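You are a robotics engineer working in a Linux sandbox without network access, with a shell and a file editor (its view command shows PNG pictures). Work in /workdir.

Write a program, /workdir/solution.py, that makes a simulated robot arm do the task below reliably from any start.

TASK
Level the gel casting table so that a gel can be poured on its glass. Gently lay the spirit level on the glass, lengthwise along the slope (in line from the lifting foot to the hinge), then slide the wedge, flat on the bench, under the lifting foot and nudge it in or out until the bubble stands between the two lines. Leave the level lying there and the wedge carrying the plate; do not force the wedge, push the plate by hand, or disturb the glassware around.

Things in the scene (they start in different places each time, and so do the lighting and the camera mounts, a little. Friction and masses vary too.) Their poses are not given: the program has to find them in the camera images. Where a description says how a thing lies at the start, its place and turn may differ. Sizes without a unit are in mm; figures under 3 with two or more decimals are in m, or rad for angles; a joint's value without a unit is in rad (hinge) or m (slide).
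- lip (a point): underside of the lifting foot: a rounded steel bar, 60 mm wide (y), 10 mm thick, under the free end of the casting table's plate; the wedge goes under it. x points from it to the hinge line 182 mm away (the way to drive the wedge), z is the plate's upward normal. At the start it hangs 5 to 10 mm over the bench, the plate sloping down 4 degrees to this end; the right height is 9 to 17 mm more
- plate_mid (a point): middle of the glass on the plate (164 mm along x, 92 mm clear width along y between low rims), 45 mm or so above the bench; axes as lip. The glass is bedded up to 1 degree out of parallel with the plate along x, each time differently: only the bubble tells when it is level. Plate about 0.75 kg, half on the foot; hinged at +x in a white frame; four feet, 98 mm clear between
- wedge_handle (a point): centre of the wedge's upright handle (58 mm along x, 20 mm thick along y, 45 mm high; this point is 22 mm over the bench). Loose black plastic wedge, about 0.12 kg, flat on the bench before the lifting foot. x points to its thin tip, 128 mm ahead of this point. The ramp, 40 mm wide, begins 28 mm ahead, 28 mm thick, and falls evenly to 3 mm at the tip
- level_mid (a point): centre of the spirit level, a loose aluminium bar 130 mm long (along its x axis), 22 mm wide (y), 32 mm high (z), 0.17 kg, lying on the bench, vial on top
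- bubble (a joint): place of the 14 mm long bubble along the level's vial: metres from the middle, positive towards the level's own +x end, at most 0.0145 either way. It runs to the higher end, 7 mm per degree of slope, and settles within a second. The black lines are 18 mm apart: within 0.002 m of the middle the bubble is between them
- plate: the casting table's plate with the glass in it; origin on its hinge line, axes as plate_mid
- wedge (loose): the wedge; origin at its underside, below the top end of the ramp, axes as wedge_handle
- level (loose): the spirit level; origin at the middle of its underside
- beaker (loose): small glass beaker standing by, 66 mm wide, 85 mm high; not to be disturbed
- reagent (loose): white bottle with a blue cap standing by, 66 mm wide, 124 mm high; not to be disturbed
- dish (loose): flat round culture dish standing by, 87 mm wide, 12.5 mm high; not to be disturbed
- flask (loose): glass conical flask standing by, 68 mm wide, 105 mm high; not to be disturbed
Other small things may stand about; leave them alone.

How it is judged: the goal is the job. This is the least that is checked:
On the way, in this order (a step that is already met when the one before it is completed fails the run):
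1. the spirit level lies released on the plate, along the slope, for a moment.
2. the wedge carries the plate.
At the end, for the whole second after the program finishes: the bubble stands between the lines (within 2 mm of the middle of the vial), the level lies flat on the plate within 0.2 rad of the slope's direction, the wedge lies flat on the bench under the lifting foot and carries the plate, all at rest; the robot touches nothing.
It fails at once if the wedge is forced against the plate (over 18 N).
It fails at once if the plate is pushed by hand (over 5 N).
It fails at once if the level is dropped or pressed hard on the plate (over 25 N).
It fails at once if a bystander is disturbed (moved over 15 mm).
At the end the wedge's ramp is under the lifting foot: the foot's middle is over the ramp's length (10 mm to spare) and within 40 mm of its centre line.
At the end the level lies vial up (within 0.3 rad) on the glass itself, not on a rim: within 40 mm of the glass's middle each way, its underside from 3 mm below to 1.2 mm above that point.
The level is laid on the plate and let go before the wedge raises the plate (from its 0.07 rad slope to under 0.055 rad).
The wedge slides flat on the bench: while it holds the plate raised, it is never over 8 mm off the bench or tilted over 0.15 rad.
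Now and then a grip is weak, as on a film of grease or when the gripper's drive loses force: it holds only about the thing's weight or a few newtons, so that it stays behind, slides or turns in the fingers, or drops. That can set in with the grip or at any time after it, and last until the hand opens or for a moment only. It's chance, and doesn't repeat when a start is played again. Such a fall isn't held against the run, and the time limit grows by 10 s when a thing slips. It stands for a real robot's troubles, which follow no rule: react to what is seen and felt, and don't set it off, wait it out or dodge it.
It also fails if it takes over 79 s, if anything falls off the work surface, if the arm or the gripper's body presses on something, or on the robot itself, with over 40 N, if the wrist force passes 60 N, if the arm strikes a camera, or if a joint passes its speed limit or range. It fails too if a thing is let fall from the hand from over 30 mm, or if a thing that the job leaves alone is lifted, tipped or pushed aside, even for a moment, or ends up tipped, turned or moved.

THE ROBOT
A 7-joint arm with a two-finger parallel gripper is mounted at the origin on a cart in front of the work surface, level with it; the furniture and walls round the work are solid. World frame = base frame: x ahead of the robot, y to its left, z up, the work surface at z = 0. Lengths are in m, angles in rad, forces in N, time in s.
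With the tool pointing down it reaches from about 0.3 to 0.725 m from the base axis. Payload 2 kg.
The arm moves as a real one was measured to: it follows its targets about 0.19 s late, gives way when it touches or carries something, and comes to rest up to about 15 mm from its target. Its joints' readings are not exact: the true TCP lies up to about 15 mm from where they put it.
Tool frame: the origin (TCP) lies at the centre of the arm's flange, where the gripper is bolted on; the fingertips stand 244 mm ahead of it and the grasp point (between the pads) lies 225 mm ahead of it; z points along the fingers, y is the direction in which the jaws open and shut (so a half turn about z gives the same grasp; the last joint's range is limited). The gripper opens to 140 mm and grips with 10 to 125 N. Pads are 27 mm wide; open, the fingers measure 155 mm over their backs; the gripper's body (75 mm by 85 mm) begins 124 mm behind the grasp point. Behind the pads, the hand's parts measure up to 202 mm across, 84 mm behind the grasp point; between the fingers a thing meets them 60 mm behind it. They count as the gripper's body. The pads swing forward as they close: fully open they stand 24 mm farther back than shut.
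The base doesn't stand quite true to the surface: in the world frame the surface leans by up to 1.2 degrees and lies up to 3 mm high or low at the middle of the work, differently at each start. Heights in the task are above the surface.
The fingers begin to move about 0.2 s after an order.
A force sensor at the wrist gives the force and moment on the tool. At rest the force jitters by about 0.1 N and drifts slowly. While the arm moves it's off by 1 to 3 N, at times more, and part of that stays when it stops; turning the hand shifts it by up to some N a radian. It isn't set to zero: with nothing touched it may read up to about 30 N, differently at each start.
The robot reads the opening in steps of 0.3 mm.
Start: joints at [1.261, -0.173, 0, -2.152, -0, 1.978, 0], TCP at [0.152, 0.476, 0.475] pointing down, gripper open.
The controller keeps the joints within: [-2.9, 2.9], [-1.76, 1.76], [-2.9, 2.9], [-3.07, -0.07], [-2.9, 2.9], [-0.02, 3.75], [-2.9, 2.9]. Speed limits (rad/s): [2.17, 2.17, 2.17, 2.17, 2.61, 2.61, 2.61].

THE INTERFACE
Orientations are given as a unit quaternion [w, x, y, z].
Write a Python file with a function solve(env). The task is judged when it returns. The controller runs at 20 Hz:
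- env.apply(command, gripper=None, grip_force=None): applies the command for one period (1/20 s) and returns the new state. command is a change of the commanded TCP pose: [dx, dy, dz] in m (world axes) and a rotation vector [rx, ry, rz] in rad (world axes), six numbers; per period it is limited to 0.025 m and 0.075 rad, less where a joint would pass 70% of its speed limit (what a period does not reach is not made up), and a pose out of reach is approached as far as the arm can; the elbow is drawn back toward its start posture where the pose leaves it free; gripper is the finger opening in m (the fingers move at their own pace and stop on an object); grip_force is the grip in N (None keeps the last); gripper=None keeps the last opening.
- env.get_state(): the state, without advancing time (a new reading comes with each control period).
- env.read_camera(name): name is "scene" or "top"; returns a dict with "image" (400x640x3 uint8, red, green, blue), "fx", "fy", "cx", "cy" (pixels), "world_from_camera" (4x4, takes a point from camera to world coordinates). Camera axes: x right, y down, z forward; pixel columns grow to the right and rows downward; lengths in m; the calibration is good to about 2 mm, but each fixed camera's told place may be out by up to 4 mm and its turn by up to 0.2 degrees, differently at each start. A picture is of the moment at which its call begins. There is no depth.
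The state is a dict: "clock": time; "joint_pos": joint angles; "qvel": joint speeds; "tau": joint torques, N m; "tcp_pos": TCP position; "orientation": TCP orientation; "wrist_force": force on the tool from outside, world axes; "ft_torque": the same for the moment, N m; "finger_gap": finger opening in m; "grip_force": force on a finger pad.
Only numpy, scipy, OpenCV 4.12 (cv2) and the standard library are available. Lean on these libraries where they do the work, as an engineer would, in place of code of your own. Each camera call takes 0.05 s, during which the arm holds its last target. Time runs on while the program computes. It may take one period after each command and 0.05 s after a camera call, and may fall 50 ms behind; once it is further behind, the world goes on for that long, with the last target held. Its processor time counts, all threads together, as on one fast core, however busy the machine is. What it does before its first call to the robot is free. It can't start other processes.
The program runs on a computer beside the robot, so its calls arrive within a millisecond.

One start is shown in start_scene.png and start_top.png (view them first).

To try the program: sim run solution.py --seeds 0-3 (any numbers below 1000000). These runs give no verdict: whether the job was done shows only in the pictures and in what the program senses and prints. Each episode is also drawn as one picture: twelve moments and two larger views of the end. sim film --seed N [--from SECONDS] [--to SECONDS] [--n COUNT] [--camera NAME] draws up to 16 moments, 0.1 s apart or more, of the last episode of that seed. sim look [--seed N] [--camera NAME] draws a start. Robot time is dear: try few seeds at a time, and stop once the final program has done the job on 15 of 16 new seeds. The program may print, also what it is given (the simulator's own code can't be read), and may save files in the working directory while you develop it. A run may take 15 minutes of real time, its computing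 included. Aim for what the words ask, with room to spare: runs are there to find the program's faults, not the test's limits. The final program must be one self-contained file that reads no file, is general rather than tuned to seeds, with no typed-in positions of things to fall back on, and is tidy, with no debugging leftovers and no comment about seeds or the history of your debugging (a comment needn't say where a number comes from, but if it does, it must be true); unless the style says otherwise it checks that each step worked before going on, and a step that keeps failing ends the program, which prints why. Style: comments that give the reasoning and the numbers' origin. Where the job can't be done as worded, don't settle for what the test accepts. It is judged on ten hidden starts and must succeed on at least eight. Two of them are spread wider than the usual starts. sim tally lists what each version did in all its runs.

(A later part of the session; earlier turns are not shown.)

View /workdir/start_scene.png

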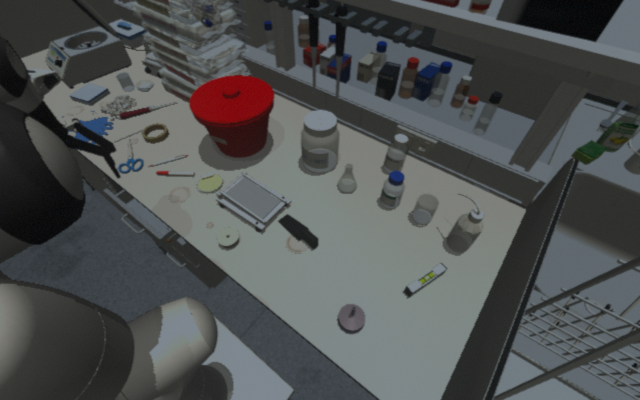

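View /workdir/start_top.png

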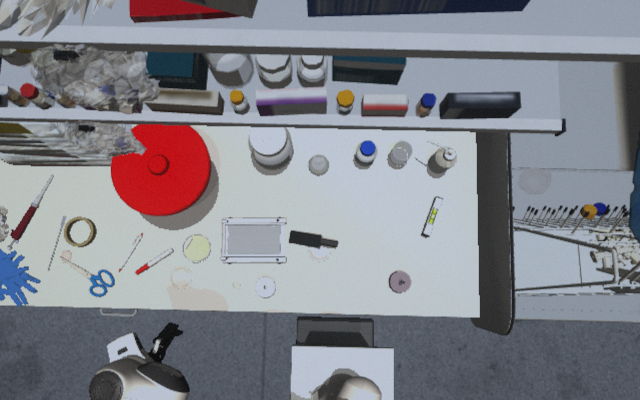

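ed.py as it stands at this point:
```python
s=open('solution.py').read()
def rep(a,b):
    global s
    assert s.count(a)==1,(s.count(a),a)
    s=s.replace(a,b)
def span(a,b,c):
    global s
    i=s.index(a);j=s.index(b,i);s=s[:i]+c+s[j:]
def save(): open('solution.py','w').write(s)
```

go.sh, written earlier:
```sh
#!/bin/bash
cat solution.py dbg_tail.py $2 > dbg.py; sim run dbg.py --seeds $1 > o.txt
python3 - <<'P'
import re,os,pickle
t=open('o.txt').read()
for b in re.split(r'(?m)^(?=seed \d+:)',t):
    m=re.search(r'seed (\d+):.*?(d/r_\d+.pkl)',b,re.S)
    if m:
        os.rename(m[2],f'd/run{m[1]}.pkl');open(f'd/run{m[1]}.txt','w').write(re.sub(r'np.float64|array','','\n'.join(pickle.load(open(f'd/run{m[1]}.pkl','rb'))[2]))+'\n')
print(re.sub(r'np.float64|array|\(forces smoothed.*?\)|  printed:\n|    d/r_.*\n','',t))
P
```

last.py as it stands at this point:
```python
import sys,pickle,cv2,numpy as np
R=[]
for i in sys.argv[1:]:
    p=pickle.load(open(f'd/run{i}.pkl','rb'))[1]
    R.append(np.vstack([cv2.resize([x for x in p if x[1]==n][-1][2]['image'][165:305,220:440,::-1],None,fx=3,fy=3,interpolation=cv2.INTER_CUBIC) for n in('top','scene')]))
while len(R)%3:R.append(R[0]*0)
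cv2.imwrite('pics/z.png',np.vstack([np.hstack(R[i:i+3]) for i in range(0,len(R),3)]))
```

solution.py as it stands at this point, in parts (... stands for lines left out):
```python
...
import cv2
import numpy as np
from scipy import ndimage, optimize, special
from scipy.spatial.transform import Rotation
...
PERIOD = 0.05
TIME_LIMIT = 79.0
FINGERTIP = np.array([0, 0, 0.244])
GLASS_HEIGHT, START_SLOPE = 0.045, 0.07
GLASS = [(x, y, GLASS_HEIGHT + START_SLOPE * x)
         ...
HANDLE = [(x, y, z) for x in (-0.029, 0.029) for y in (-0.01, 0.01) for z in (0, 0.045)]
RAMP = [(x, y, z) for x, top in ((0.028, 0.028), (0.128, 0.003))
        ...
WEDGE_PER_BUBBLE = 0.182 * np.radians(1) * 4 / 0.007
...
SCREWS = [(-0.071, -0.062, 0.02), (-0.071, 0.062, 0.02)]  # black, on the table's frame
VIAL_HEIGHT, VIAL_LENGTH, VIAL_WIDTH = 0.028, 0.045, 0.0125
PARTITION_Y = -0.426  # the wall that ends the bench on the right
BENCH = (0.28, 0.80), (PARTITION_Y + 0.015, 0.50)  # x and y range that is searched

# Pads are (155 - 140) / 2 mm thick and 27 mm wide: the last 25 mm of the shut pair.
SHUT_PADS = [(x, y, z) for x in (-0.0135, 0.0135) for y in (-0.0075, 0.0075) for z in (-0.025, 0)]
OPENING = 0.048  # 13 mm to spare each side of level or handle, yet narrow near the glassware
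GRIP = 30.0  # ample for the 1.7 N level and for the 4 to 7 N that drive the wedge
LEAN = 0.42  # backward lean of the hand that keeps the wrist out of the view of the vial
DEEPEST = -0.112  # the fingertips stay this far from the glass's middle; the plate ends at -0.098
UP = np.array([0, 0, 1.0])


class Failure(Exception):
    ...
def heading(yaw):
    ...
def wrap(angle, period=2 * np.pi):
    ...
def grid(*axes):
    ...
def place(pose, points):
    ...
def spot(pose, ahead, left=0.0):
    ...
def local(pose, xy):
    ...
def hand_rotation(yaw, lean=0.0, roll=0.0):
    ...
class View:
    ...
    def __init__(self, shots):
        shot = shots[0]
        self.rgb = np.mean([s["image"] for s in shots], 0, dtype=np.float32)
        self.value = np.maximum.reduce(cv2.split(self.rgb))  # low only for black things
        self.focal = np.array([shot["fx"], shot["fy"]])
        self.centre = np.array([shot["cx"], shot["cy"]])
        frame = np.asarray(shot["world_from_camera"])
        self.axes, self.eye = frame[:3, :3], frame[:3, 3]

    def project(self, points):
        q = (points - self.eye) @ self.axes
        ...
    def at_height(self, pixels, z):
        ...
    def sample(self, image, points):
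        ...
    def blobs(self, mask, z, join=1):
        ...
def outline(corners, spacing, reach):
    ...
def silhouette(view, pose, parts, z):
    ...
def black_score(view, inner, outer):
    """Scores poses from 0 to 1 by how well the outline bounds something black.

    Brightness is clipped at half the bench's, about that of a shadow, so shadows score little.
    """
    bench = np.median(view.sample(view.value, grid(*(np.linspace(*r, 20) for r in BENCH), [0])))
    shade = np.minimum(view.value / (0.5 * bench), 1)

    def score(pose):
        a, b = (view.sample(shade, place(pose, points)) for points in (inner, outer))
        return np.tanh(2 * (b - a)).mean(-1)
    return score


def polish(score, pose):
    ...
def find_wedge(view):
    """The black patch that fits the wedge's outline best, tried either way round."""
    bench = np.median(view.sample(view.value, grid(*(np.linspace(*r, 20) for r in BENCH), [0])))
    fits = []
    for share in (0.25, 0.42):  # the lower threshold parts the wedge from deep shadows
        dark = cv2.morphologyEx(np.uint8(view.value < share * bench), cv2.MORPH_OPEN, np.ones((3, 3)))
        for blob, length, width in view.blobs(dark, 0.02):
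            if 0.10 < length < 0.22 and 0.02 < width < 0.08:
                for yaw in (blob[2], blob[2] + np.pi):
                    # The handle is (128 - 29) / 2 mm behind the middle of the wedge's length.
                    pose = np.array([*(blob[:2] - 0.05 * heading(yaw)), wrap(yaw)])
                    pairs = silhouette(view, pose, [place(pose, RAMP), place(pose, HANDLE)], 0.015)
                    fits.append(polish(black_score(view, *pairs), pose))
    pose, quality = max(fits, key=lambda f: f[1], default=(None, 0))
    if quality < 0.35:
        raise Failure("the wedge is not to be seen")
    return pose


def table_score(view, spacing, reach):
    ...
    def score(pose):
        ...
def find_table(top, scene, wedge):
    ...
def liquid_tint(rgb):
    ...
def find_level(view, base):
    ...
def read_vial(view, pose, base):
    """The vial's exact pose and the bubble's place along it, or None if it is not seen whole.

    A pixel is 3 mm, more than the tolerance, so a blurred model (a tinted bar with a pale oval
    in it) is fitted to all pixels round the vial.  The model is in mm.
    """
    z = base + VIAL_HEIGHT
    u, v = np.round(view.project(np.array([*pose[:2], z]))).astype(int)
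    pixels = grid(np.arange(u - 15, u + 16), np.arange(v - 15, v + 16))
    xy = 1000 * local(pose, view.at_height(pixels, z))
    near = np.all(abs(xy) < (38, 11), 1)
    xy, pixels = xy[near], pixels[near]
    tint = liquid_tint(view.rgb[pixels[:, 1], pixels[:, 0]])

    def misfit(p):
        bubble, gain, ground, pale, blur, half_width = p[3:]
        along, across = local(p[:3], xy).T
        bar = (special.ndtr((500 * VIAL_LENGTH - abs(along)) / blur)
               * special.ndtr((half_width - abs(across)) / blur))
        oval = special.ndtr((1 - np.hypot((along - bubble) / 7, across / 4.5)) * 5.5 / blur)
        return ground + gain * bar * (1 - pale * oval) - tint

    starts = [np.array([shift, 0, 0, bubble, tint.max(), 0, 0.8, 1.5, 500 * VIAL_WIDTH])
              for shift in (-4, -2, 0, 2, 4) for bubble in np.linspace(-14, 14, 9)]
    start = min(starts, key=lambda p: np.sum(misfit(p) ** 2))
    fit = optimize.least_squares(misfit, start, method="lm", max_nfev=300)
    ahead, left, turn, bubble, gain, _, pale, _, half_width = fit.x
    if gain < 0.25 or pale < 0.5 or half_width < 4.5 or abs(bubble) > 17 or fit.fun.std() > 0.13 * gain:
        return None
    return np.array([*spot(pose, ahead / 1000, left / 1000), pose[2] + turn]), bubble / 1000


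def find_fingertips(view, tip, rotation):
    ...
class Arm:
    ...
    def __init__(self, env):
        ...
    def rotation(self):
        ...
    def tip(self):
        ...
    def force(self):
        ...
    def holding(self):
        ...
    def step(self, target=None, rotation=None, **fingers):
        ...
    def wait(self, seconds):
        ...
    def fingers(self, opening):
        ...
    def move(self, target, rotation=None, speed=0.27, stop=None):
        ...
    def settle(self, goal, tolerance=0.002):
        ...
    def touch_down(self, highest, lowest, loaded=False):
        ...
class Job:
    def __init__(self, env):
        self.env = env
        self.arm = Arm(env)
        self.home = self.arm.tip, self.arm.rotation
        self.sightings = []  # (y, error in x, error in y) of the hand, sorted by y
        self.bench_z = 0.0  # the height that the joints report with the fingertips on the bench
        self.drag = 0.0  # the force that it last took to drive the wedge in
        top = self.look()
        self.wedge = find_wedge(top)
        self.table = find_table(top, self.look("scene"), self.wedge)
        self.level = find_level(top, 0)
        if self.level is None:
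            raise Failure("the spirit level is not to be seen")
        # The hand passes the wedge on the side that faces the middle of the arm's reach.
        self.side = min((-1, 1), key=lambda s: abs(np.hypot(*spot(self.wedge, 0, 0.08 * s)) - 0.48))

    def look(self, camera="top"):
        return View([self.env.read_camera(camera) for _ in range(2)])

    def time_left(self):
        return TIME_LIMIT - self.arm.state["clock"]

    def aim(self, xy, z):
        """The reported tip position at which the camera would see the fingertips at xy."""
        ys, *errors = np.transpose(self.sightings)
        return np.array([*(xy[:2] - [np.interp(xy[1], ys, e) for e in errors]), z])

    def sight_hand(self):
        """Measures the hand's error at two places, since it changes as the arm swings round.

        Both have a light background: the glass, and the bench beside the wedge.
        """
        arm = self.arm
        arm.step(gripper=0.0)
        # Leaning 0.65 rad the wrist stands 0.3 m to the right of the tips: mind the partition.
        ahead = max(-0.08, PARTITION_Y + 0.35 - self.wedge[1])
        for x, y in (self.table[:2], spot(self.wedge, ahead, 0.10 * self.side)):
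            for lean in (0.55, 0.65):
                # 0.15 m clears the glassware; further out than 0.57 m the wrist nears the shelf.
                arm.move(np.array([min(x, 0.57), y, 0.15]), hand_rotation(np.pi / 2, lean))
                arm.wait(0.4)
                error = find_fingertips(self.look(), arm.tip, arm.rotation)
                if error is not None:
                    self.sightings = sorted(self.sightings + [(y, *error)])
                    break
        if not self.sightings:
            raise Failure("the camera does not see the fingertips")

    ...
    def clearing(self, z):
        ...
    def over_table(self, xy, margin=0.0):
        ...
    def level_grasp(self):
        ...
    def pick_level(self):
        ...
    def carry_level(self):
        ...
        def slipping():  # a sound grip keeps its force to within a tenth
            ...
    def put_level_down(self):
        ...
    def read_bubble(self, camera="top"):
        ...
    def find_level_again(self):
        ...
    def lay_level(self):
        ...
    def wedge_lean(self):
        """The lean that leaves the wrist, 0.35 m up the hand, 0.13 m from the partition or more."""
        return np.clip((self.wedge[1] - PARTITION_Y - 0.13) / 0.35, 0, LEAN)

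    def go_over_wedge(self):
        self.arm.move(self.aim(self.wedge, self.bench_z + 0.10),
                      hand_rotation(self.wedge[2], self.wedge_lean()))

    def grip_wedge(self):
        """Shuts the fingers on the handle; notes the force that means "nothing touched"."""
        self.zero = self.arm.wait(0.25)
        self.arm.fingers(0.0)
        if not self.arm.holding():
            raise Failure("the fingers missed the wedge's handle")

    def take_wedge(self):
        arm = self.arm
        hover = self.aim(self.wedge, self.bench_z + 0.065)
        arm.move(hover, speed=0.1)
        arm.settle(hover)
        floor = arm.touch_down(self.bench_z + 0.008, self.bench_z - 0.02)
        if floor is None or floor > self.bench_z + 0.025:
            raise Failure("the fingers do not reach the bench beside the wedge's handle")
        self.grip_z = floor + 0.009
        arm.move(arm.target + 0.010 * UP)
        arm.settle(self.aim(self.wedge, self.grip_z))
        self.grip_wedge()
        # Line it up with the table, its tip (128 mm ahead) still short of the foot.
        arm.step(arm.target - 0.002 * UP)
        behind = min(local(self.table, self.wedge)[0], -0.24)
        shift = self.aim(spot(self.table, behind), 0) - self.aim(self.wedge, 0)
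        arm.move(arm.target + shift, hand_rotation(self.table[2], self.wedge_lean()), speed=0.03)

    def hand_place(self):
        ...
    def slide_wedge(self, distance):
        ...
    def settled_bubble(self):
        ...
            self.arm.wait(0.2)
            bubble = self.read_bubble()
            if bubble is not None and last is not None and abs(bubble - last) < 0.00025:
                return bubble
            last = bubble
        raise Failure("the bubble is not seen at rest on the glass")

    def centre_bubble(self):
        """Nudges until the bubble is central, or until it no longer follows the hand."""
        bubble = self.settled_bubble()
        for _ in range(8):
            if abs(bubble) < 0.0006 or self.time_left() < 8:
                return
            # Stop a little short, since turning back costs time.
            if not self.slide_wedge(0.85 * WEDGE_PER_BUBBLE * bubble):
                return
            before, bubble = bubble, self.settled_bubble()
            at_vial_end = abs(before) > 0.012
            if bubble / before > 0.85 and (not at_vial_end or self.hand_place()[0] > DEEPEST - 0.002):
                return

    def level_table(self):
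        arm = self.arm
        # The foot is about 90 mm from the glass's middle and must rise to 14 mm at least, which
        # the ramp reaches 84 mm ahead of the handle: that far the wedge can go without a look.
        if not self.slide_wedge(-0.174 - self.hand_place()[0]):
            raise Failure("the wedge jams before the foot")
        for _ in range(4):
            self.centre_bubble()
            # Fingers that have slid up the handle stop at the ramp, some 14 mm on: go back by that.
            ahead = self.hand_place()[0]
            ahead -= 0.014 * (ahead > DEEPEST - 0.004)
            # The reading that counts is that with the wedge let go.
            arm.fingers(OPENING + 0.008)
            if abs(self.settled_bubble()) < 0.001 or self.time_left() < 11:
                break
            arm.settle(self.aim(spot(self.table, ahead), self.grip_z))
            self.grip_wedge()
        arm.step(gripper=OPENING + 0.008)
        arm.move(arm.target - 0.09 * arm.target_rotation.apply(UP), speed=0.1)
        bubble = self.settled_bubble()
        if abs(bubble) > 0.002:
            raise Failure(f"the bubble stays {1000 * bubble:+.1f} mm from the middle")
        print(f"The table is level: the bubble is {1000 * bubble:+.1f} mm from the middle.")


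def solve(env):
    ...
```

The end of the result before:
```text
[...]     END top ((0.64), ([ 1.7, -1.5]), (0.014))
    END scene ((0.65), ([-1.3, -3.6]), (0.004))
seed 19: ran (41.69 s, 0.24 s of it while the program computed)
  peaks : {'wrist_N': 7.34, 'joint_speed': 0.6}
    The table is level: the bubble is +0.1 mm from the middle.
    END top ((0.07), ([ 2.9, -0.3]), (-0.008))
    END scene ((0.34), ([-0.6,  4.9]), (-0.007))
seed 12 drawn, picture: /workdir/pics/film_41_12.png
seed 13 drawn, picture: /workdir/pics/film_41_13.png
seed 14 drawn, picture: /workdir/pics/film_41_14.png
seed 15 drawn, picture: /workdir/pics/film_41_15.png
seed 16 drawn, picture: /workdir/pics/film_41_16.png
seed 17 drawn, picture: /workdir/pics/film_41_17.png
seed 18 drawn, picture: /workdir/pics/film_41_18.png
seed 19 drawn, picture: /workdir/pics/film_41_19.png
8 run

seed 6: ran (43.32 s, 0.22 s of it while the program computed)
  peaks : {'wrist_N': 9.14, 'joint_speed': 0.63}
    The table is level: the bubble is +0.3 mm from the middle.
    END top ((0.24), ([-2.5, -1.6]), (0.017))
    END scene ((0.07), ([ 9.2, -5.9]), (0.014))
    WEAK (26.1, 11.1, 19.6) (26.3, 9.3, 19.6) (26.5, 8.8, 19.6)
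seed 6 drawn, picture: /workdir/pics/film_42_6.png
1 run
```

```bash
cd /workdir; for i in 12 14 17; do echo == $i; cut -c1-130 d/run$i.txt; done; grep -c "fingertips -> None" d/run*.txt | grep -v :0; grep -c rejected d/run*.txt | grep -v :0; sim tally | tail -4
python3 - <<'E'
import pickle,cv2,numpy as np
from solution import *
import solution
R=[]
for i in (12,13,14,15,16,17,18,19):
    log,p,_=pickle.load(open(f'd/run{i}.pkl','rb'))
    for t,n,c in p:
        if n=='top' and 1<t<9:
            s=min(log,key=lambda l:abs(l[2]['clock']-t))[2];r=Rotation.from_quat(s['orientation'],scalar_first=True);tip=s['tcp_pos']+r.apply([0,0,.244]);v=View([c])
            im=cv2.resize(cv2.getRectSubPix(v.rgb,(50,50),tuple(v.project(tip))),None,fx=6,fy=6,interpolation=cv2.INTER_CUBIC)[:,:,::-1].copy()
            bs=solution.black_score;M=[]
            def f(*a):
                g=bs(*a)
                def h(p):x=g(p);M.append(x.max());return x
                return h
            solution.black_score=f;e=find_fingertips(v,tip,r);solution.black_score=bs
            cv2.putText(im,f'{i} {M[0]:.2f} {None if e is None else (e*1e3).round()}',(3,15),0,.6,(0,0,255),2);R.append(im)
while len(R)%6:R.append(R[0]*0)
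cv2.imwrite('pics/z.png',np.uint8(np.vstack([np.hstack(R[i:i+6]) for i in range(0,len(R),6)]).clip(0,255)))
E
```

View /workdir/pics/z.png

```text
== 12
  0.1 find_wedge -> [ 0.605  -0.1998  1.6875] gap 140.0 gf 0 
  0.5 find_table -> [0.6127 0.0408 1.5308] gap 140.0 gf 0 
  3.7 find_fingertips -> [-0.0015  0.0085] gap 0.0 gf 0 
  4.8 find_fingertips -> [-0.0005  0.012 ] gap 0.0 gf 0 
  4.8 sight_hand -> None gap 0.0 gf 0 None
 11.1 touch_down -> 2.82 gap 48.0 gf 3 
 13.1 pick_level -> True gap 20.5 gf 30 [ 0.3813 -0.2558  2.3502]
 20.9 touch_down -> 57.9 gap 20.5 gf 26 
 20.9 carry_level -> True gap 20.5 gf 26 [ 0.3813 -0.2558  2.3502]
 23.3 lay_level -> None gap 48.0 gf 0 (([-0.0023,  0.0042]), (-0.02), (0.0146))
 27.0 touch_down -> 7.81 gap 48.0 gf 1 
 29.4 grip_wedge -> None gap 19.0 gf 32 [ 0.3813 -0.2558  2.3502]
 29.8 take_wedge -> None gap 19.0 gf 33 [ 0.3813 -0.2558  2.3502]
 33.6 slide_wedge -> True gap 19.0 gf 33 ((66.6), ([-0.1743, -0.0015]), ([-0.4, -7.8,  2.5]))
 34.2 settled_bubble -> 14.29 gap 19.0 gf 33 
 35.4 slide_wedge -> True gap 19.0 gf 33 ((22.0), ([-0.1523,  0.0006]), ([-0.6, -7.2,  2.7]))
 36.6 settled_bubble -> 2.26 gap 19.0 gf 33 
 37.5 slide_wedge -> True gap 19.0 gf 33 ((3.5), ([-0.1486,  0.0006]), ([-0.6, -7.3,  2.9]))
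 38.4 settled_bubble -> 0.14 gap 19.0 gf 33 
 39.9 settled_bubble -> 3.11 gap 55.9 gf 0 
 42.2 grip_wedge -> None gap 19.0 gf 30 [ 0.3813 -0.2558  2.3502]
 42.8 settled_bubble -> 3.12 gap 19.0 gf 30 
 44.5 slide_wedge -> True gap 19.6 gf 12 ((4.8), ([-0.1405, -0.0011]), ([ 0.5, -1.4,  0.7]))
 45.4 settled_bubble -> 0.63 gap 19.0 gf 35 
 47.1 slide_wedge -> True gap 19.0 gf 35 ((1.0), ([-0.138 , -0.0023]), ([-2. , -7.3,  3.6]))
 47.7 settled_bubble -> 0.21 gap 19.0 gf 35 
 48.9 settled_bubble -> 0.18 gap 55.9 gf 0 
 50.5 settled_bubble -> 0.29 gap 55.9 gf 0 
== 14
  0.1 find_wedge -> [0.5231 0.0533 1.5651] gap 140.0 gf 0 
  0.4 find_table -> [0.5616 0.2896 1.4203] gap 140.0 gf 0 
  3.0 find_fingertips -> [-0.0085  0.01  ] gap 0.0 gf 0 
  4.8 find_fingertips -> [-0.0035  0.0115] gap 0.0 gf 0 
  4.8 sight_hand -> None gap 0.0 gf 0 None
 11.7 touch_down -> 3.56 gap 48.0 gf 1 
 13.7 pick_level -> True gap 20.5 gf 29 [ 0.4486 -0.3141  1.9904]
 21.8 touch_down -> 56.07 gap 20.5 gf 29 
 21.8 carry_level -> True gap 20.5 gf 29 [ 0.4486 -0.3141  1.9904]
 24.4 lay_level -> None gap 48.0 gf 0 (([-0.004, -0.   ]), (0.013), (0.0142))
 28.3 touch_down -> 4.26 gap 48.0 gf 1 
 30.8 grip_wedge -> None gap 19.0 gf 33 [ 0.4486 -0.3141  1.9904]
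 31.2 take_wedge -> None gap 19.0 gf 33 [ 0.4486 -0.3141  1.9904]
 34.5 slide_wedge -> True gap 19.0 gf 33 ((65.0), ([-0.1742,  0.0004]), ([-1. , -4.8,  3.2]))
 35.1 settled_bubble -> 13.74 gap 19.0 gf 33 
 36.8 slide_wedge -> True gap 19.0 gf 33 ((21.2), ([-0.1529, -0.0002]), ([-0.7, -4.3,  2.7]))
 37.7 settled_bubble -> 5.27 gap 19.0 gf 33 
 39.0 slide_wedge -> True gap 19.0 gf 33 ((8.1), ([-0.1447, -0.0001]), ([-0.8, -5.2,  2.5]))
 40.2 settled_bubble -> 0.48 gap 19.0 gf 33 
 41.4 settled_bubble -> 0.81 gap 55.9 gf 0 
 43.0 settled_bubble -> 0.83 gap 55.9 gf 0 
== 17
  0.1 find_wedge -> [ 0.5466 -0.1099  1.7   ] gap 140.0 gf 0 
  0.5 find_table -> [0.5343 0.1357 1.5409] gap 140.0 gf 0 
  3.3 find_fingertips -> [-0.0072  0.0078] gap 0.0 gf 0 
  4.7 find_fingertips -> [-0.0045  0.0085] gap 0.0 gf 0 
  4.7 sight_hand -> None gap 0.0 gf 0 None
 11.1 touch_down -> -5.01 gap 48.0 gf 3 
 13.1 pick_level -> True gap 20.5 gf 31 [ 0.3905 -0.2944  2.6851]
 20.1 touch_down -> 54.14 gap 20.5 gf 31 
 20.1 carry_level -> True gap 20.5 gf 31 [ 0.3905 -0.2944  2.6851]
 22.6 lay_level -> None gap 48.0 gf 0 (([-0.0019,  0.0019]), (-0.015), (0.0141))
 26.6 touch_down -> 1.13 gap 48.0 gf 2 
 29.2 grip_wedge -> None gap 19.0 gf 32 [ 0.3905 -0.2944  2.6851]
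 30.0 take_wedge -> None gap 19.0 gf 32 [ 0.3905 -0.2944  2.6851]
 33.3 slide_wedge -> True gap 19.0 gf 33 ((73.2), ([-0.1741, -0.0013]), ([ 0.5, -7.1,  3.2]))
 34.2 settled_bubble -> 12.04 gap 19.0 gf 32 
 35.4 slide_wedge -> True gap 19.0 gf 32 ((18.6), ([-0.1554,  0.0002]), ([-0. , -6.5,  2.8]))
 36.6 settled_bubble -> 2.79 gap 19.0 gf 32 
 37.6 slide_wedge -> True gap 19.0 gf 32 ((4.3), ([-0.151 ,  0.0003]), ([ 0.1, -6.4,  2.9]))
 38.5 settled_bubble -> 1.01 gap 19.0 gf 32 
 39.7 slide_wedge -> True gap 19.0 gf 32 ((1.6), ([-0.1493,  0.0003]), ([-0.1, -6.6,  3. ]))
 40.9 settled_bubble -> -0.68 gap 19.0 gf 32 
 42.2 slide_wedge -> True gap 19.0 gf 32 ((-1.0), ([-0.1495,  0.0004]), ([-0.4,  2.3,  2.4]))
 42.8 settled_bubble -> -0.62 gap 19.0 gf 32 
 44.0 settled_bubble -> -0.32 gap 55.9 gf 0 
 45.6 settled_bubble -> -0.31 gap 55.9 gf 0 
d/run13.txt:1
version 5, dbg.py: 11 runs, on seeds 0-2,4-11; peak wrist force 12 N, highest fall 2 mm, largest shift of a thing to be left alone 0 mm
version 6, dbg.py: 6 runs, on seeds 12-17; peak wrist force 9 N, highest fall 47 mm, largest shift of a thing to be left alone 0 mm
version 7, dbg.py: 9 runs, on seeds 6,12-19; peak wrist force 9 N, highest fall 0 mm, largest shift of a thing to be left alone 0 mm
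The program as it stands hasn't run.
```

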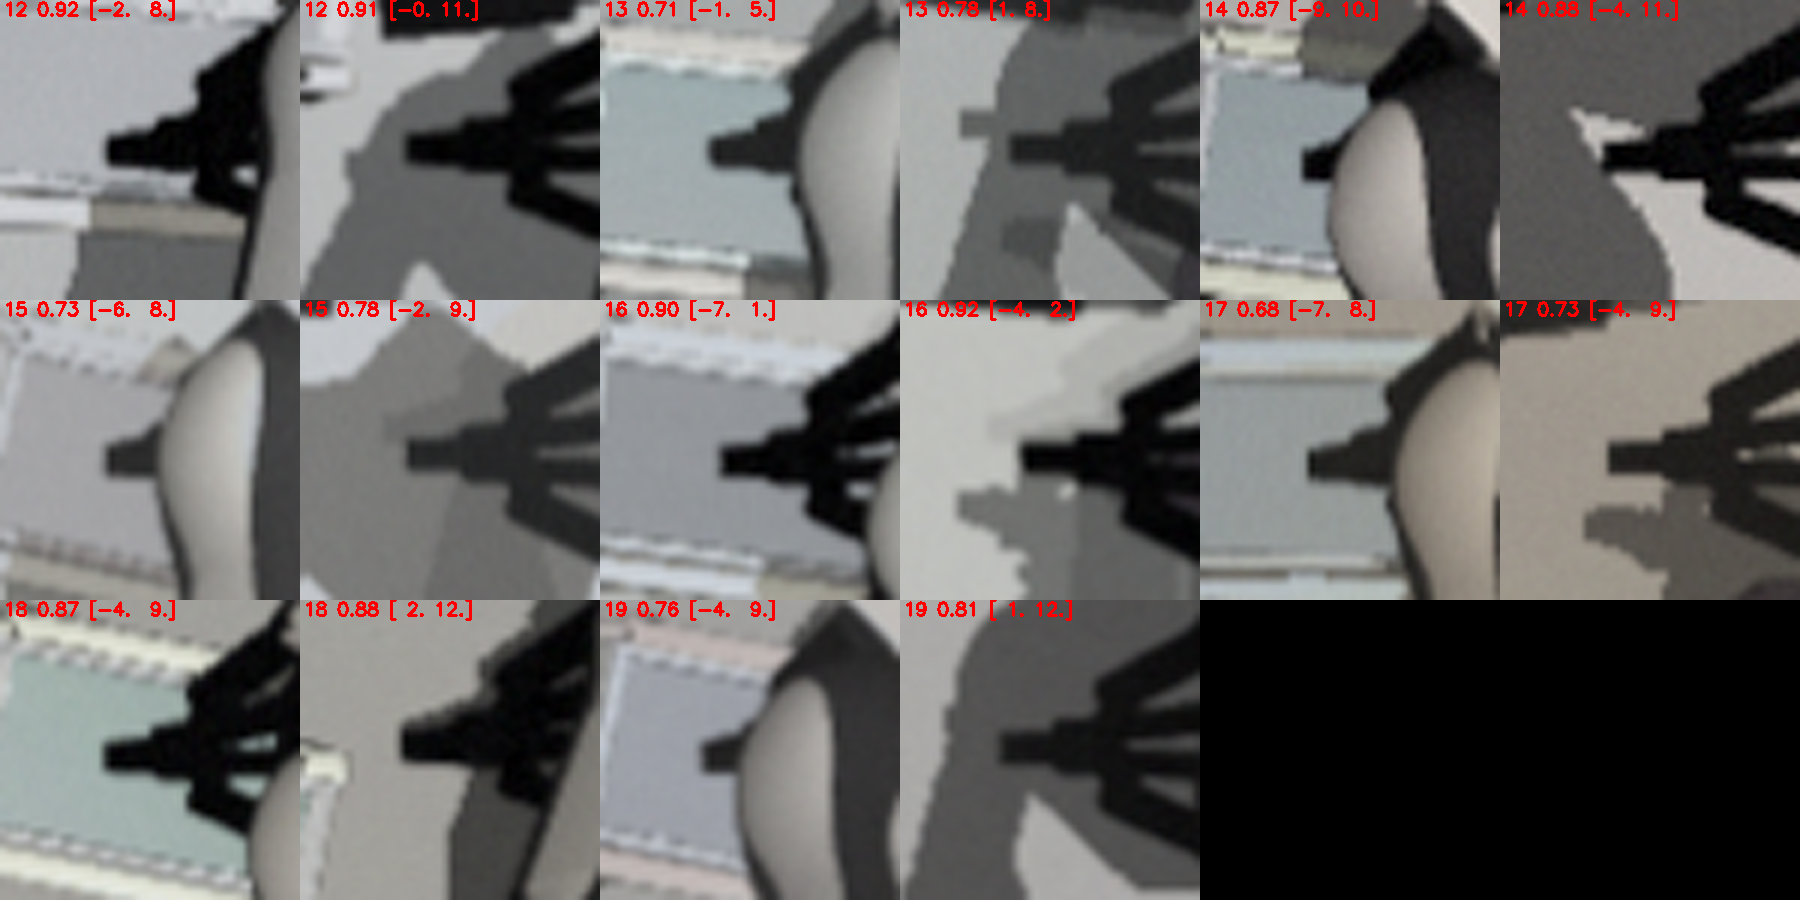

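```bash
cd /workdir; grep -B2 -A2 -E "rejected|tips -> None" d/run13.txt
python3 - <<'E'
import pickle,cv2,numpy as np
from solution import *
import solution
ls=optimize.least_squares;F=[]
def f(*a,**k):r=ls(*a,**k);F.append(r);return r
optimize.least_squares=f
R=[]
for i in (0,1,2,4,5,6,7,8,9,10,11,12,13,14,15,16,17,18,19):
    log,p,_=pickle.load(open(f'd/run{i}.pkl','rb'));F.clear();P=[c for t,n,c in p if n=='top' and t>20]
    for c in P:
        v=View([c]);read_vial(v,find_level(v,.045),.045)
    a=np.array([[r.x[4],r.x[6],r.x[8],r.fun.std()/r.x[4]] for r in F]);print(i,a.min(0).round(2),a.max(0).round(3))
    if i in(2,6,13,14,19,11):
        c=P[int(np.argmax(a[:,3]))] if i==13 else P[-5];v=View([c]);u=v.project(np.r_[find_level(v,.045)[:2],.07])
        R.append(cv2.resize(cv2.getRectSubPix(v.rgb,(90,60),tuple(u+[15,0])),None,fx=7,fy=7,interpolation=cv2.INTER_CUBIC)[:,:,::-1])
cv2.imwrite('pics/z.png',np.uint8(np.vstack([np.hstack(R[i:i+3]) for i in (0,3)]).clip(0,255)))
E
```

View /workdir/pics/z.png

```text
 36.7 settled_bubble -> -0.37 gap 55.9 gf 0 
 38.3 settled_bubble -> -0.27 gap 55.9 gf 0 
   vial rejected
0 [0.74 0.79 6.   0.05] [0.755 0.823 6.073 0.06 ]
1 [0.72 0.78 6.18 0.05] [0.738 0.862 6.36  0.063]
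2 [0.77 0.76 6.09 0.05] [0.795 0.869 6.218 0.063]
4 [0.8  0.84 6.16 0.05] [0.825 0.91  6.316 0.071]
5 [0.77 0.8  6.29 0.05] [0.832 0.9   6.365 0.074]
6 [0.66 0.88 6.22 0.06] [0.706 0.931 6.323 0.078]
7 [0.79 0.83 6.03 0.05] [0.815 0.875 6.154 0.061]
8 [0.82 0.8  6.17 0.07] [0.844 0.845 6.249 0.081]
9 [0.76 0.78 6.24 0.05] [0.78  0.926 6.363 0.079]
10 [0.65 0.73 5.96 0.05] [0.672 0.784 6.076 0.057]
11 [0.78 0.81 6.08 0.05] [0.799 0.862 6.176 0.062]
12 [0.76 0.8  6.19 0.05] [0.78  0.863 6.255 0.069]
13 [0.63 0.76 5.95 0.05] [0.662 0.847 6.033 0.063]
14 [0.77 0.74 6.15 0.05] [0.807 0.825 6.231 0.065]
15 [0.63 0.83 6.26 0.06] [0.646 0.876 6.369 0.07 ]
16 [0.8  0.84 6.08 0.05] [0.829 0.915 6.242 0.059]
17 [0.65 0.79 5.95 0.06] [0.665 0.845 6.09  0.068]
18 [0.75 0.73 5.97 0.05] [0.774 0.811 6.053 0.069]
19 [0.67 0.78 5.86 0.05] [0.686 0.816 5.917 0.067]
```

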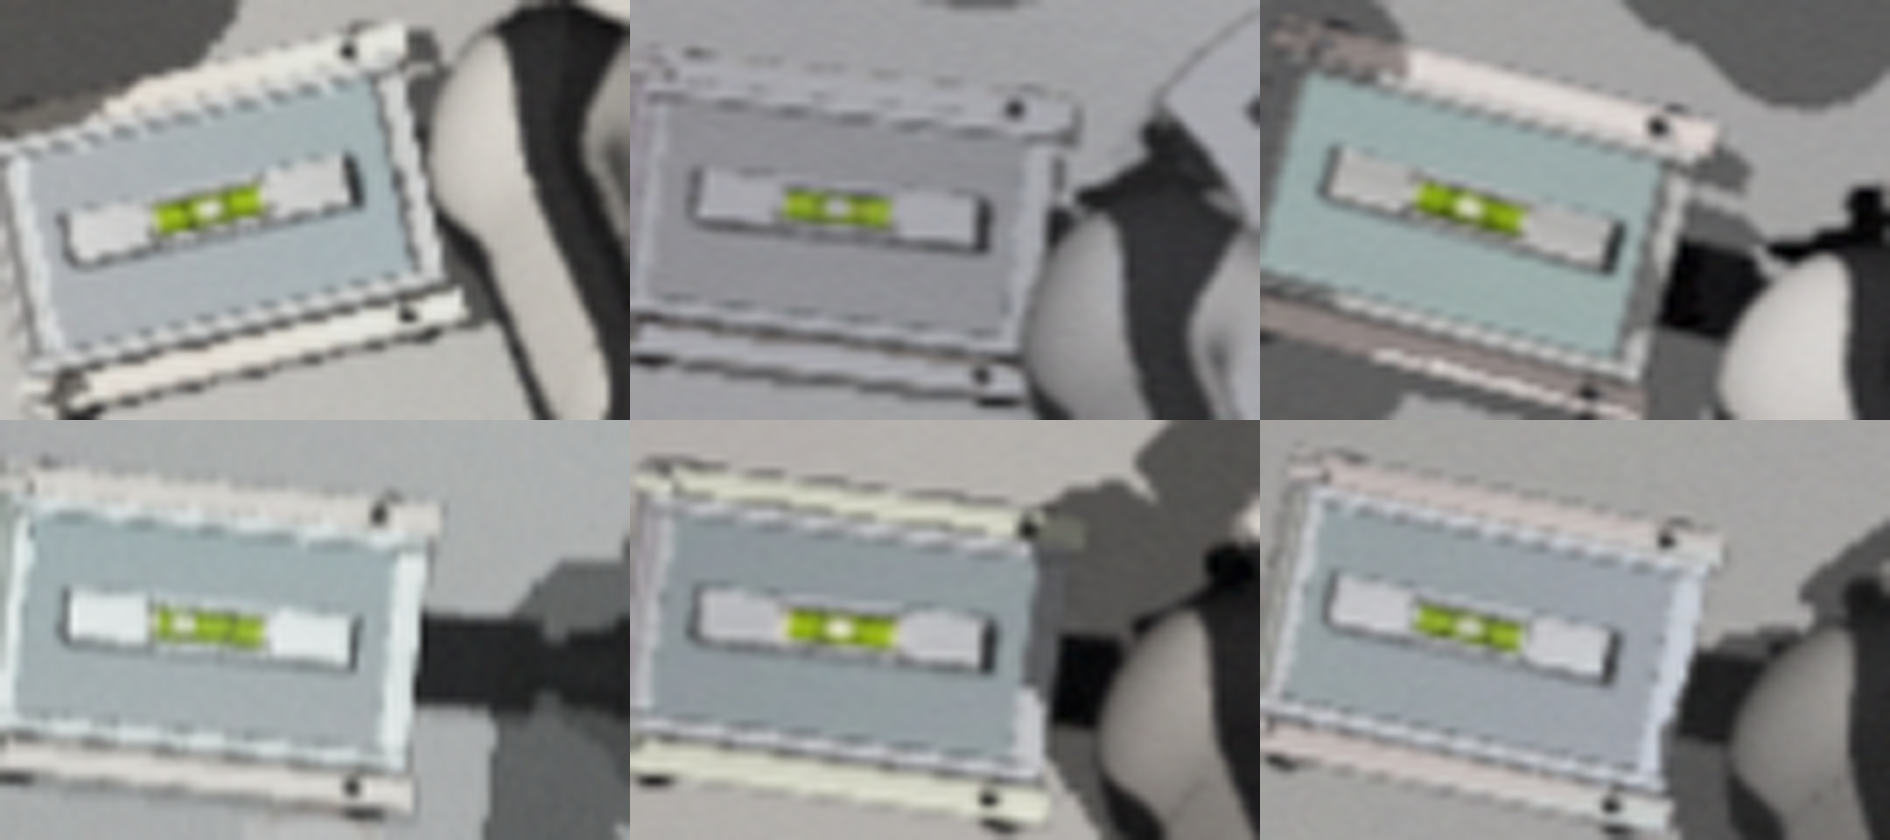

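```bash
cd /workdir; python3 - <<'E'
import ed
from ed import *
line="    bench = np.median(view.sample(view.value, grid(*(np.linspace(*r, 20) for r in BENCH), [0])))\n"
ed.s=ed.s.replace(line,"")
rep("(0.5 * bench)","(0.5 * view.bench_value)")
rep("dark = cv2.morphologyEx(np.uint8(view.value < share * bench), cv2.MORPH_OPEN, np.ones((3, 3)))","dark = np.uint8(view.value < share * view.bench_value)\n        dark = cv2.morphologyEx(dark, cv2.MORPH_OPEN, np.ones((3, 3)))")
rep("frame[:3, :3], frame[:3, 3]\n","frame[:3, :3], frame[:3, 3]\n        bench = grid(*(np.linspace(*span, 20) for span in BENCH), [0])\n        self.bench_value = np.median(self.sample(self.value, bench))\n")
rep("    if gain < 0.25 or pale < 0.5 or half_width < 4.5 or abs(bubble) > 17 or fit.fun.std() > 0.13 * gain:\n","    like_a_vial = gain > 0.25 and pale > 0.5 and half_width > 4.5 and abs(bubble) < 17\n    if not like_a_vial or fit.fun.std() > 0.15 * gain:\n")
rep('''        for x, y in (self.table[:2], spot(self.wedge, ahead, 0.10 * self.side)):
            for lean in (0.55, 0.65):
''','''        beside = spot(self.wedge, ahead, 0.10 * self.side)
        # Over the table the forearm comes nearer the line of sight, so the hand leans more.
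        for (x, y), leans in ((self.table[:2], (0.63, 0.73)), (beside, (0.55, 0.65))):
            for lean in leans:
''')
span('    def grip_wedge','    def take_wedge','''    def grip_wedge(self, pose):
        """Shuts the fingers on the handle; notes the force that means "nothing touched"."""
        arm = self.arm
        for back in (0, 0.01):  # pads too far forward catch the wider ramp
            arm.settle(self.aim(spot(pose, -back), self.grip_z))
            self.zero = arm.wait(0.25)
            arm.fingers(0.0)
            if arm.holding():
                return
            arm.fingers(CLEAR_OF_RAMP)
        raise Failure("the fingers miss the wedge's handle")

''')
rep('''    def take_wedge(self):
''','''    def take_wedge(self):
        """Grips the handle low, which keeps the wedge from tipping, and aims it at the foot."""
''')
rep('''        arm.settle(self.aim(self.wedge, self.grip_z))
        self.grip_wedge()
        # Line it up with the table, its tip (128 mm ahead) still short of the foot.
''','''        self.grip_wedge(self.wedge)
        # Pressed lightly on the bench, line it up, its tip (128 mm ahead) still short of the foot.
''')
rep("if abs(bubble) < 0.0006 or self.time_left() < 8:","if self.central(bubble, 0.0006):")
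span('            # Fingers that have slid','        arm.move(arm.target - 0.09','''            # Slipping fingers run up the handle as far as the ramp, some 14 mm.  So a new grip is
            # taken a little further back, and all that way back if the hand has run out of room.
            ahead = self.hand_place()[0]
            ahead -= 0.014 if ahead > DEEPEST - 0.004 else 0.004
            # The reading that counts is that with the wedge let go.
            arm.fingers(CLEAR_OF_RAMP)
            if self.central(self.settled_bubble(), 0.001) or not grips_left:
                break
            self.grip_wedge(np.array([*spot(self.table, ahead), self.table[2]]))
''')
rep("        for _ in range(4):\n            self.centre","        for grips_left in (3, 2, 1, 0):\n            self.centre")
rep('''    def time_left(self):
        return TIME_LIMIT - self.arm.state["clock"]

''','')
rep('''    def centre_bubble''','''    def central(self, bubble, tolerance):
        """When time runs short 1.5 mm will do: the 2 mm allowed, less 0.5 mm for the reading."""
        late = self.arm.state["clock"] > TIME_LIMIT - 14
        return abs(bubble) < (0.0015 if late else tolerance)

    def centre_bubble''')
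rep('''    def level_table(self):
''','''    def level_table(self):
        """Drives the held wedge in until the glass is level, lets go and backs away."""
''')
rep("GRIP = 30.0","CLEAR_OF_RAMP = 0.056  # an opening with 8 mm to spare each side of the wedge's ramp\nGRIP = 30.0")
rep("        self.drag = 0.0","        self.grip_z = None  # the reported height at which the wedge is gripped\n        self.zero = None  # the force reading just before that grip\n        self.drag = 0.0")
ed.s=ed.s.replace("4 to 7 N","4 to 8 N")
save()
E
cat > f1.py <<'E'

_cl=Job.carry_level
def _carry(j):
    if 'dropped' not in _E:
        _E['dropped']=1;t0=j.arm.state['clock']+2.2;w=_E['env'];ap=w.apply
        def apply(c,**k):
            if t0<w.get_state()['clock']<t0+.06:k['grip_force']=10
            return ap(c,**k)
        w.apply=apply
    return _cl(j)
Job.carry_level=_carry
E
cat > f2.py <<'E'

_cl=Job.carry_level
def _carry(j):
    t=j.table
    if 'dropped' not in _E:
        _E['dropped']=1;j.table=np.r_[spot(t,-.01,.016),t[2]+.17]
    r=_cl(j);j.table=t;return r
Job.carry_level=_carry
E
cat > f3.py <<'E'

_tw=Job.take_wedge
def _t(j):
    _tw(j);j.arm.step(gripper=.0205)
Job.take_wedge=_t
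_c=Job.central
def _cc(j,b,t):
    if t==.001 and 'once' not in _E: _E['once']=1;return False
    return _c(j,b,t)
Job.central=_cc
E
./go.sh 20 f1.py; ./go.sh 21 f2.py; ./go.sh 6 f3.py; for i in 20 21 6; do echo == $i; cut -c1-130 d/run$i.txt; done
```

```text
seed 20: ran (43.77 s, 0.37 s of it while the program computed)
  peaks : {'wrist_N': 8.39, 'joint_speed': 0.66}
    The table is level: the bubble is -0.1 mm from the middle.
    END top ((0.01), ([-0.7, -0. ]), (-0.013))
    END scene ((0.56), ([ 5. , -0.6]), (-0.017))
seed 20 drawn, picture: /workdir/pics/film_43_20.png
1 run

seed 21: ran (64.11 s, 0.31 s of it while the program computed)
  peaks : {'wrist_N': 9.59, 'joint_speed': 0.65}
    The table is level: the bubble is +0.3 mm from the middle.
    END top ((0.28), ([ 5.2, -0.1]), (0.006))
    END scene ((2.96), ([ 7. , -0.8]), (0.003))
seed 21 drawn, picture: /workdir/pics/film_44_21.png
1 run

seed 6: ran (51.88 s, 0.28 s of it while the program computed)
  peaks : {'wrist_N': 9.67, 'joint_speed': 0.67}
    The table is level: the bubble is -0.1 mm from the middle.
    END top ((-0.15), ([-1.1, -0.7]), (0.014))
    END scene ((0.0), ([10.6, -5.3]), (-0.006))
seed 6 drawn, picture: /workdir/pics/film_45_6.png
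1 run

== 20
  0.1 find_wedge -> [0.4751 0.0313 1.2359] gap 140.0 gf 0 
  0.5 find_table -> [0.5414 0.2659 1.3646] gap 140.0 gf 0 
  3.1 find_fingertips -> [-0.0067  0.    ] gap 0.0 gf 0 
  4.9 find_fingertips -> [-0.002  0.001] gap 0.0 gf 0 
  4.9 sight_hand -> None gap 0.0 gf 0 None
 10.5 touch_down -> 6.98 gap 48.0 gf 2 
 12.6 pick_level -> True gap 20.5 gf 30 [ 0.5135 -0.2881 -2.997 ]
 19.9 touch_down -> 51.85 gap 20.5 gf 30 
 19.9 carry_level -> True gap 20.5 gf 30 [ 0.5135 -0.2881 -2.997 ]
 22.5 lay_level -> None gap 48.0 gf 0 (([-0.0038,  0.0002]), (-0.02), (0.0141))
 26.5 touch_down -> 5.35 gap 48.0 gf 2 
 28.9 grip_wedge -> None gap 19.0 gf 33 [ 0.5135 -0.2881 -2.997 ]
 29.5 take_wedge -> None gap 19.0 gf 33 [ 0.5135 -0.2881 -2.997 ]
 33.2 slide_wedge -> True gap 19.0 gf 33 ((71.1), ([-0.1742, -0.0015]), ([-2.5, -6.4,  2.9]))
 34.1 settled_bubble -> 12.1 gap 19.0 gf 33 
 35.6 slide_wedge -> True gap 19.0 gf 33 ((18.7), ([-0.1555,  0.0001]), ([-2.2, -6.3,  2.7]))
 36.5 settled_bubble -> 2.25 gap 19.0 gf 33 
 37.6 slide_wedge -> True gap 19.0 gf 33 ((3.5), ([-0.152 ,  0.0003]), ([-2.2, -6.8,  2.5]))
 38.5 settled_bubble -> 0.05 gap 19.0 gf 33 
 39.7 settled_bubble -> -0.04 gap 55.9 gf 0 
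 41.2 settled_bubble -> -0.14 gap 55.9 gf 0 
== 21
  0.1 find_wedge -> [ 0.5289 -0.0038  1.3842] gap 140.0 gf 0 
  0.4 find_table -> [0.5958 0.2435 1.3278] gap 140.0 gf 0 
  3.1 find_fingertips -> [-0.0015  0.0105] gap 0.0 gf 0 
  4.9 find_fingertips -> [0.002 0.012] gap 0.0 gf 0 
  4.9 sight_hand -> None gap 0.0 gf 0 None
  9.8 touch_down -> 8.24 gap 48.0 gf 3 
 11.9 pick_level -> True gap 20.5 gf 30 [ 0.4505 -0.1982 -2.8895]
 16.0 touch_down -> 21.69 gap 19.9 gf 38 
 16.0 carry_level -> False gap 19.9 gf 38 [ 0.4505 -0.1982 -2.8895]
 20.2 find_wedge -> [ 0.529  -0.0038  1.3843] gap 48.0 gf 0 
 20.2 find_level_again -> None gap 48.0 gf 0 [ 0.4463 -0.0075  1.3175]
 26.0 touch_down -> 6.06 gap 48.0 gf 3 
 28.1 pick_level -> True gap 20.5 gf 30 [ 0.4463 -0.0075  1.3175]
 33.6 touch_down -> 55.58 gap 20.5 gf 30 
 33.6 carry_level -> True gap 20.5 gf 30 [ 0.4463 -0.0075  1.3175]
 36.2 lay_level -> None gap 48.0 gf 0 (([0.0026, 0.0003]), (-0.003), (0.0143))
 40.1 touch_down -> 7.99 gap 48.0 gf 1 
 42.5 grip_wedge -> None gap 19.0 gf 32 [ 0.4463 -0.0075  1.3175]
 42.9 take_wedge -> None gap 19.0 gf 32 [ 0.4463 -0.0075  1.3175]
 46.8 slide_wedge -> True gap 19.0 gf 32 ((82.1), ([-0.1742, -0.0008]), ([-1. , -5. ,  2.8]))
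 47.7 settled_bubble -> 12.56 gap 19.0 gf 32 
 49.4 slide_wedge -> True gap 19.0 gf 32 ((19.4), ([-0.1548, -0.0001]), ([-0.6, -4.8,  3.1]))
 50.6 settled_bubble -> 1.74 gap 19.0 gf 32 
 51.6 slide_wedge -> True gap 19.0 gf 32 ((2.7), ([-0.1521,  0.0001]), ([-1. , -4.6,  3. ]))
 52.2 settled_bubble -> 0.77 gap 19.0 gf 32 
 53.0 slide_wedge -> True gap 19.0 gf 32 ((1.2), ([-0.151 ,  0.0002]), ([-0.8, -4.7,  3. ]))
 53.9 settled_bubble -> -1.0 gap 19.0 gf 32 
 55.1 slide_wedge -> True gap 19.0 gf 32 ((-1.5), ([-0.1522, -0.0008]), ([-0.9,  1.8,  2.3]))
 56.3 settled_bubble -> 0.77 gap 19.0 gf 32 
 58.2 slide_wedge -> True gap 19.0 gf 32 ((1.2), ([-0.1518, -0.0007]), ([-0.6, -4.8,  2.1]))
 58.8 settled_bubble -> 0.4 gap 19.0 gf 32 
 60.0 settled_bubble -> 0.27 gap 55.9 gf 0 
 61.5 settled_bubble -> 0.3 gap 55.9 gf 0 
== 6
  0.1 find_wedge -> [0.5343 0.039  1.2827] gap 140.0 gf 0 
  0.4 find_table -> [0.5756 0.292  1.4787] gap 140.0 gf 0 
  3.0 find_fingertips -> [-0.004  0.003] gap 0.0 gf 0 
  4.8 find_fingertips -> [-0.001  0.005] gap 0.0 gf 0 
  4.8 sight_hand -> None gap 0.0 gf 0 None
  8.9 touch_down -> 3.95 gap 48.0 gf 3 
 10.9 pick_level -> True gap 20.5 gf 30 [ 0.4736 -0.1995  1.7961]
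 17.2 touch_down -> 60.32 gap 20.5 gf 30 
 17.2 carry_level -> True gap 20.5 gf 30 [ 0.4736 -0.1995  1.7961]
 19.8 lay_level -> None gap 48.0 gf 0 (([-0.0057,  0.0002]), (0.006), (0.0143))
 23.5 touch_down -> 7.47 gap 48.0 gf 1 
 26.1 grip_wedge -> None gap 19.0 gf 32 [ 0.4736 -0.1995  1.7961]
 26.7 take_wedge -> None gap 19.0 gf 32 [ 0.4736 -0.1995  1.7961]
 32.6 slide_wedge -> True gap 20.5 gf 4 ((81.8), ([-0.1738, -0.0011]), ([-2.5, -6.2,  1.3]))
 33.2 settled_bubble -> 14.55 gap 20.5 gf 3 
 35.0 slide_wedge -> True gap 20.5 gf 4 ((22.4), ([-0.1514, -0.0031]), ([-0.8, -6.8,  2.5]))
 35.6 settled_bubble -> 14.45 gap 20.5 gf 4 
 37.3 slide_wedge -> True gap 20.5 gf 5 ((22.3), ([-0.1292, -0.0007]), ([-0.5, -7.2,  2.6]))
 38.2 settled_bubble -> 7.98 gap 20.5 gf 4 
 39.6 slide_wedge -> True gap 20.5 gf 4 ((12.3), ([-0.1169,  0.001 ]), ([-1.4, -6.8,  3.1]))
 40.8 settled_bubble -> 1.11 gap 20.5 gf 4 
 41.6 slide_wedge -> True gap 20.5 gf 4 ((1.7), ([-0.1152,  0.001 ]), ([-1.7, -6.8,  3.1]))
 42.5 settled_bubble -> -0.21 gap 20.5 gf 4 
 43.7 settled_bubble -> -0.3 gap 55.9 gf 1 
 46.0 grip_wedge -> None gap 19.0 gf 30 [ 0.4736 -0.1995  1.7961]
 46.6 settled_bubble -> -0.24 gap 19.0 gf 30 
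 47.8 settled_bubble -> -0.1 gap 55.9 gf 0 
 49.3 settled_bubble -> -0.06 gap 55.9 gf 0
```

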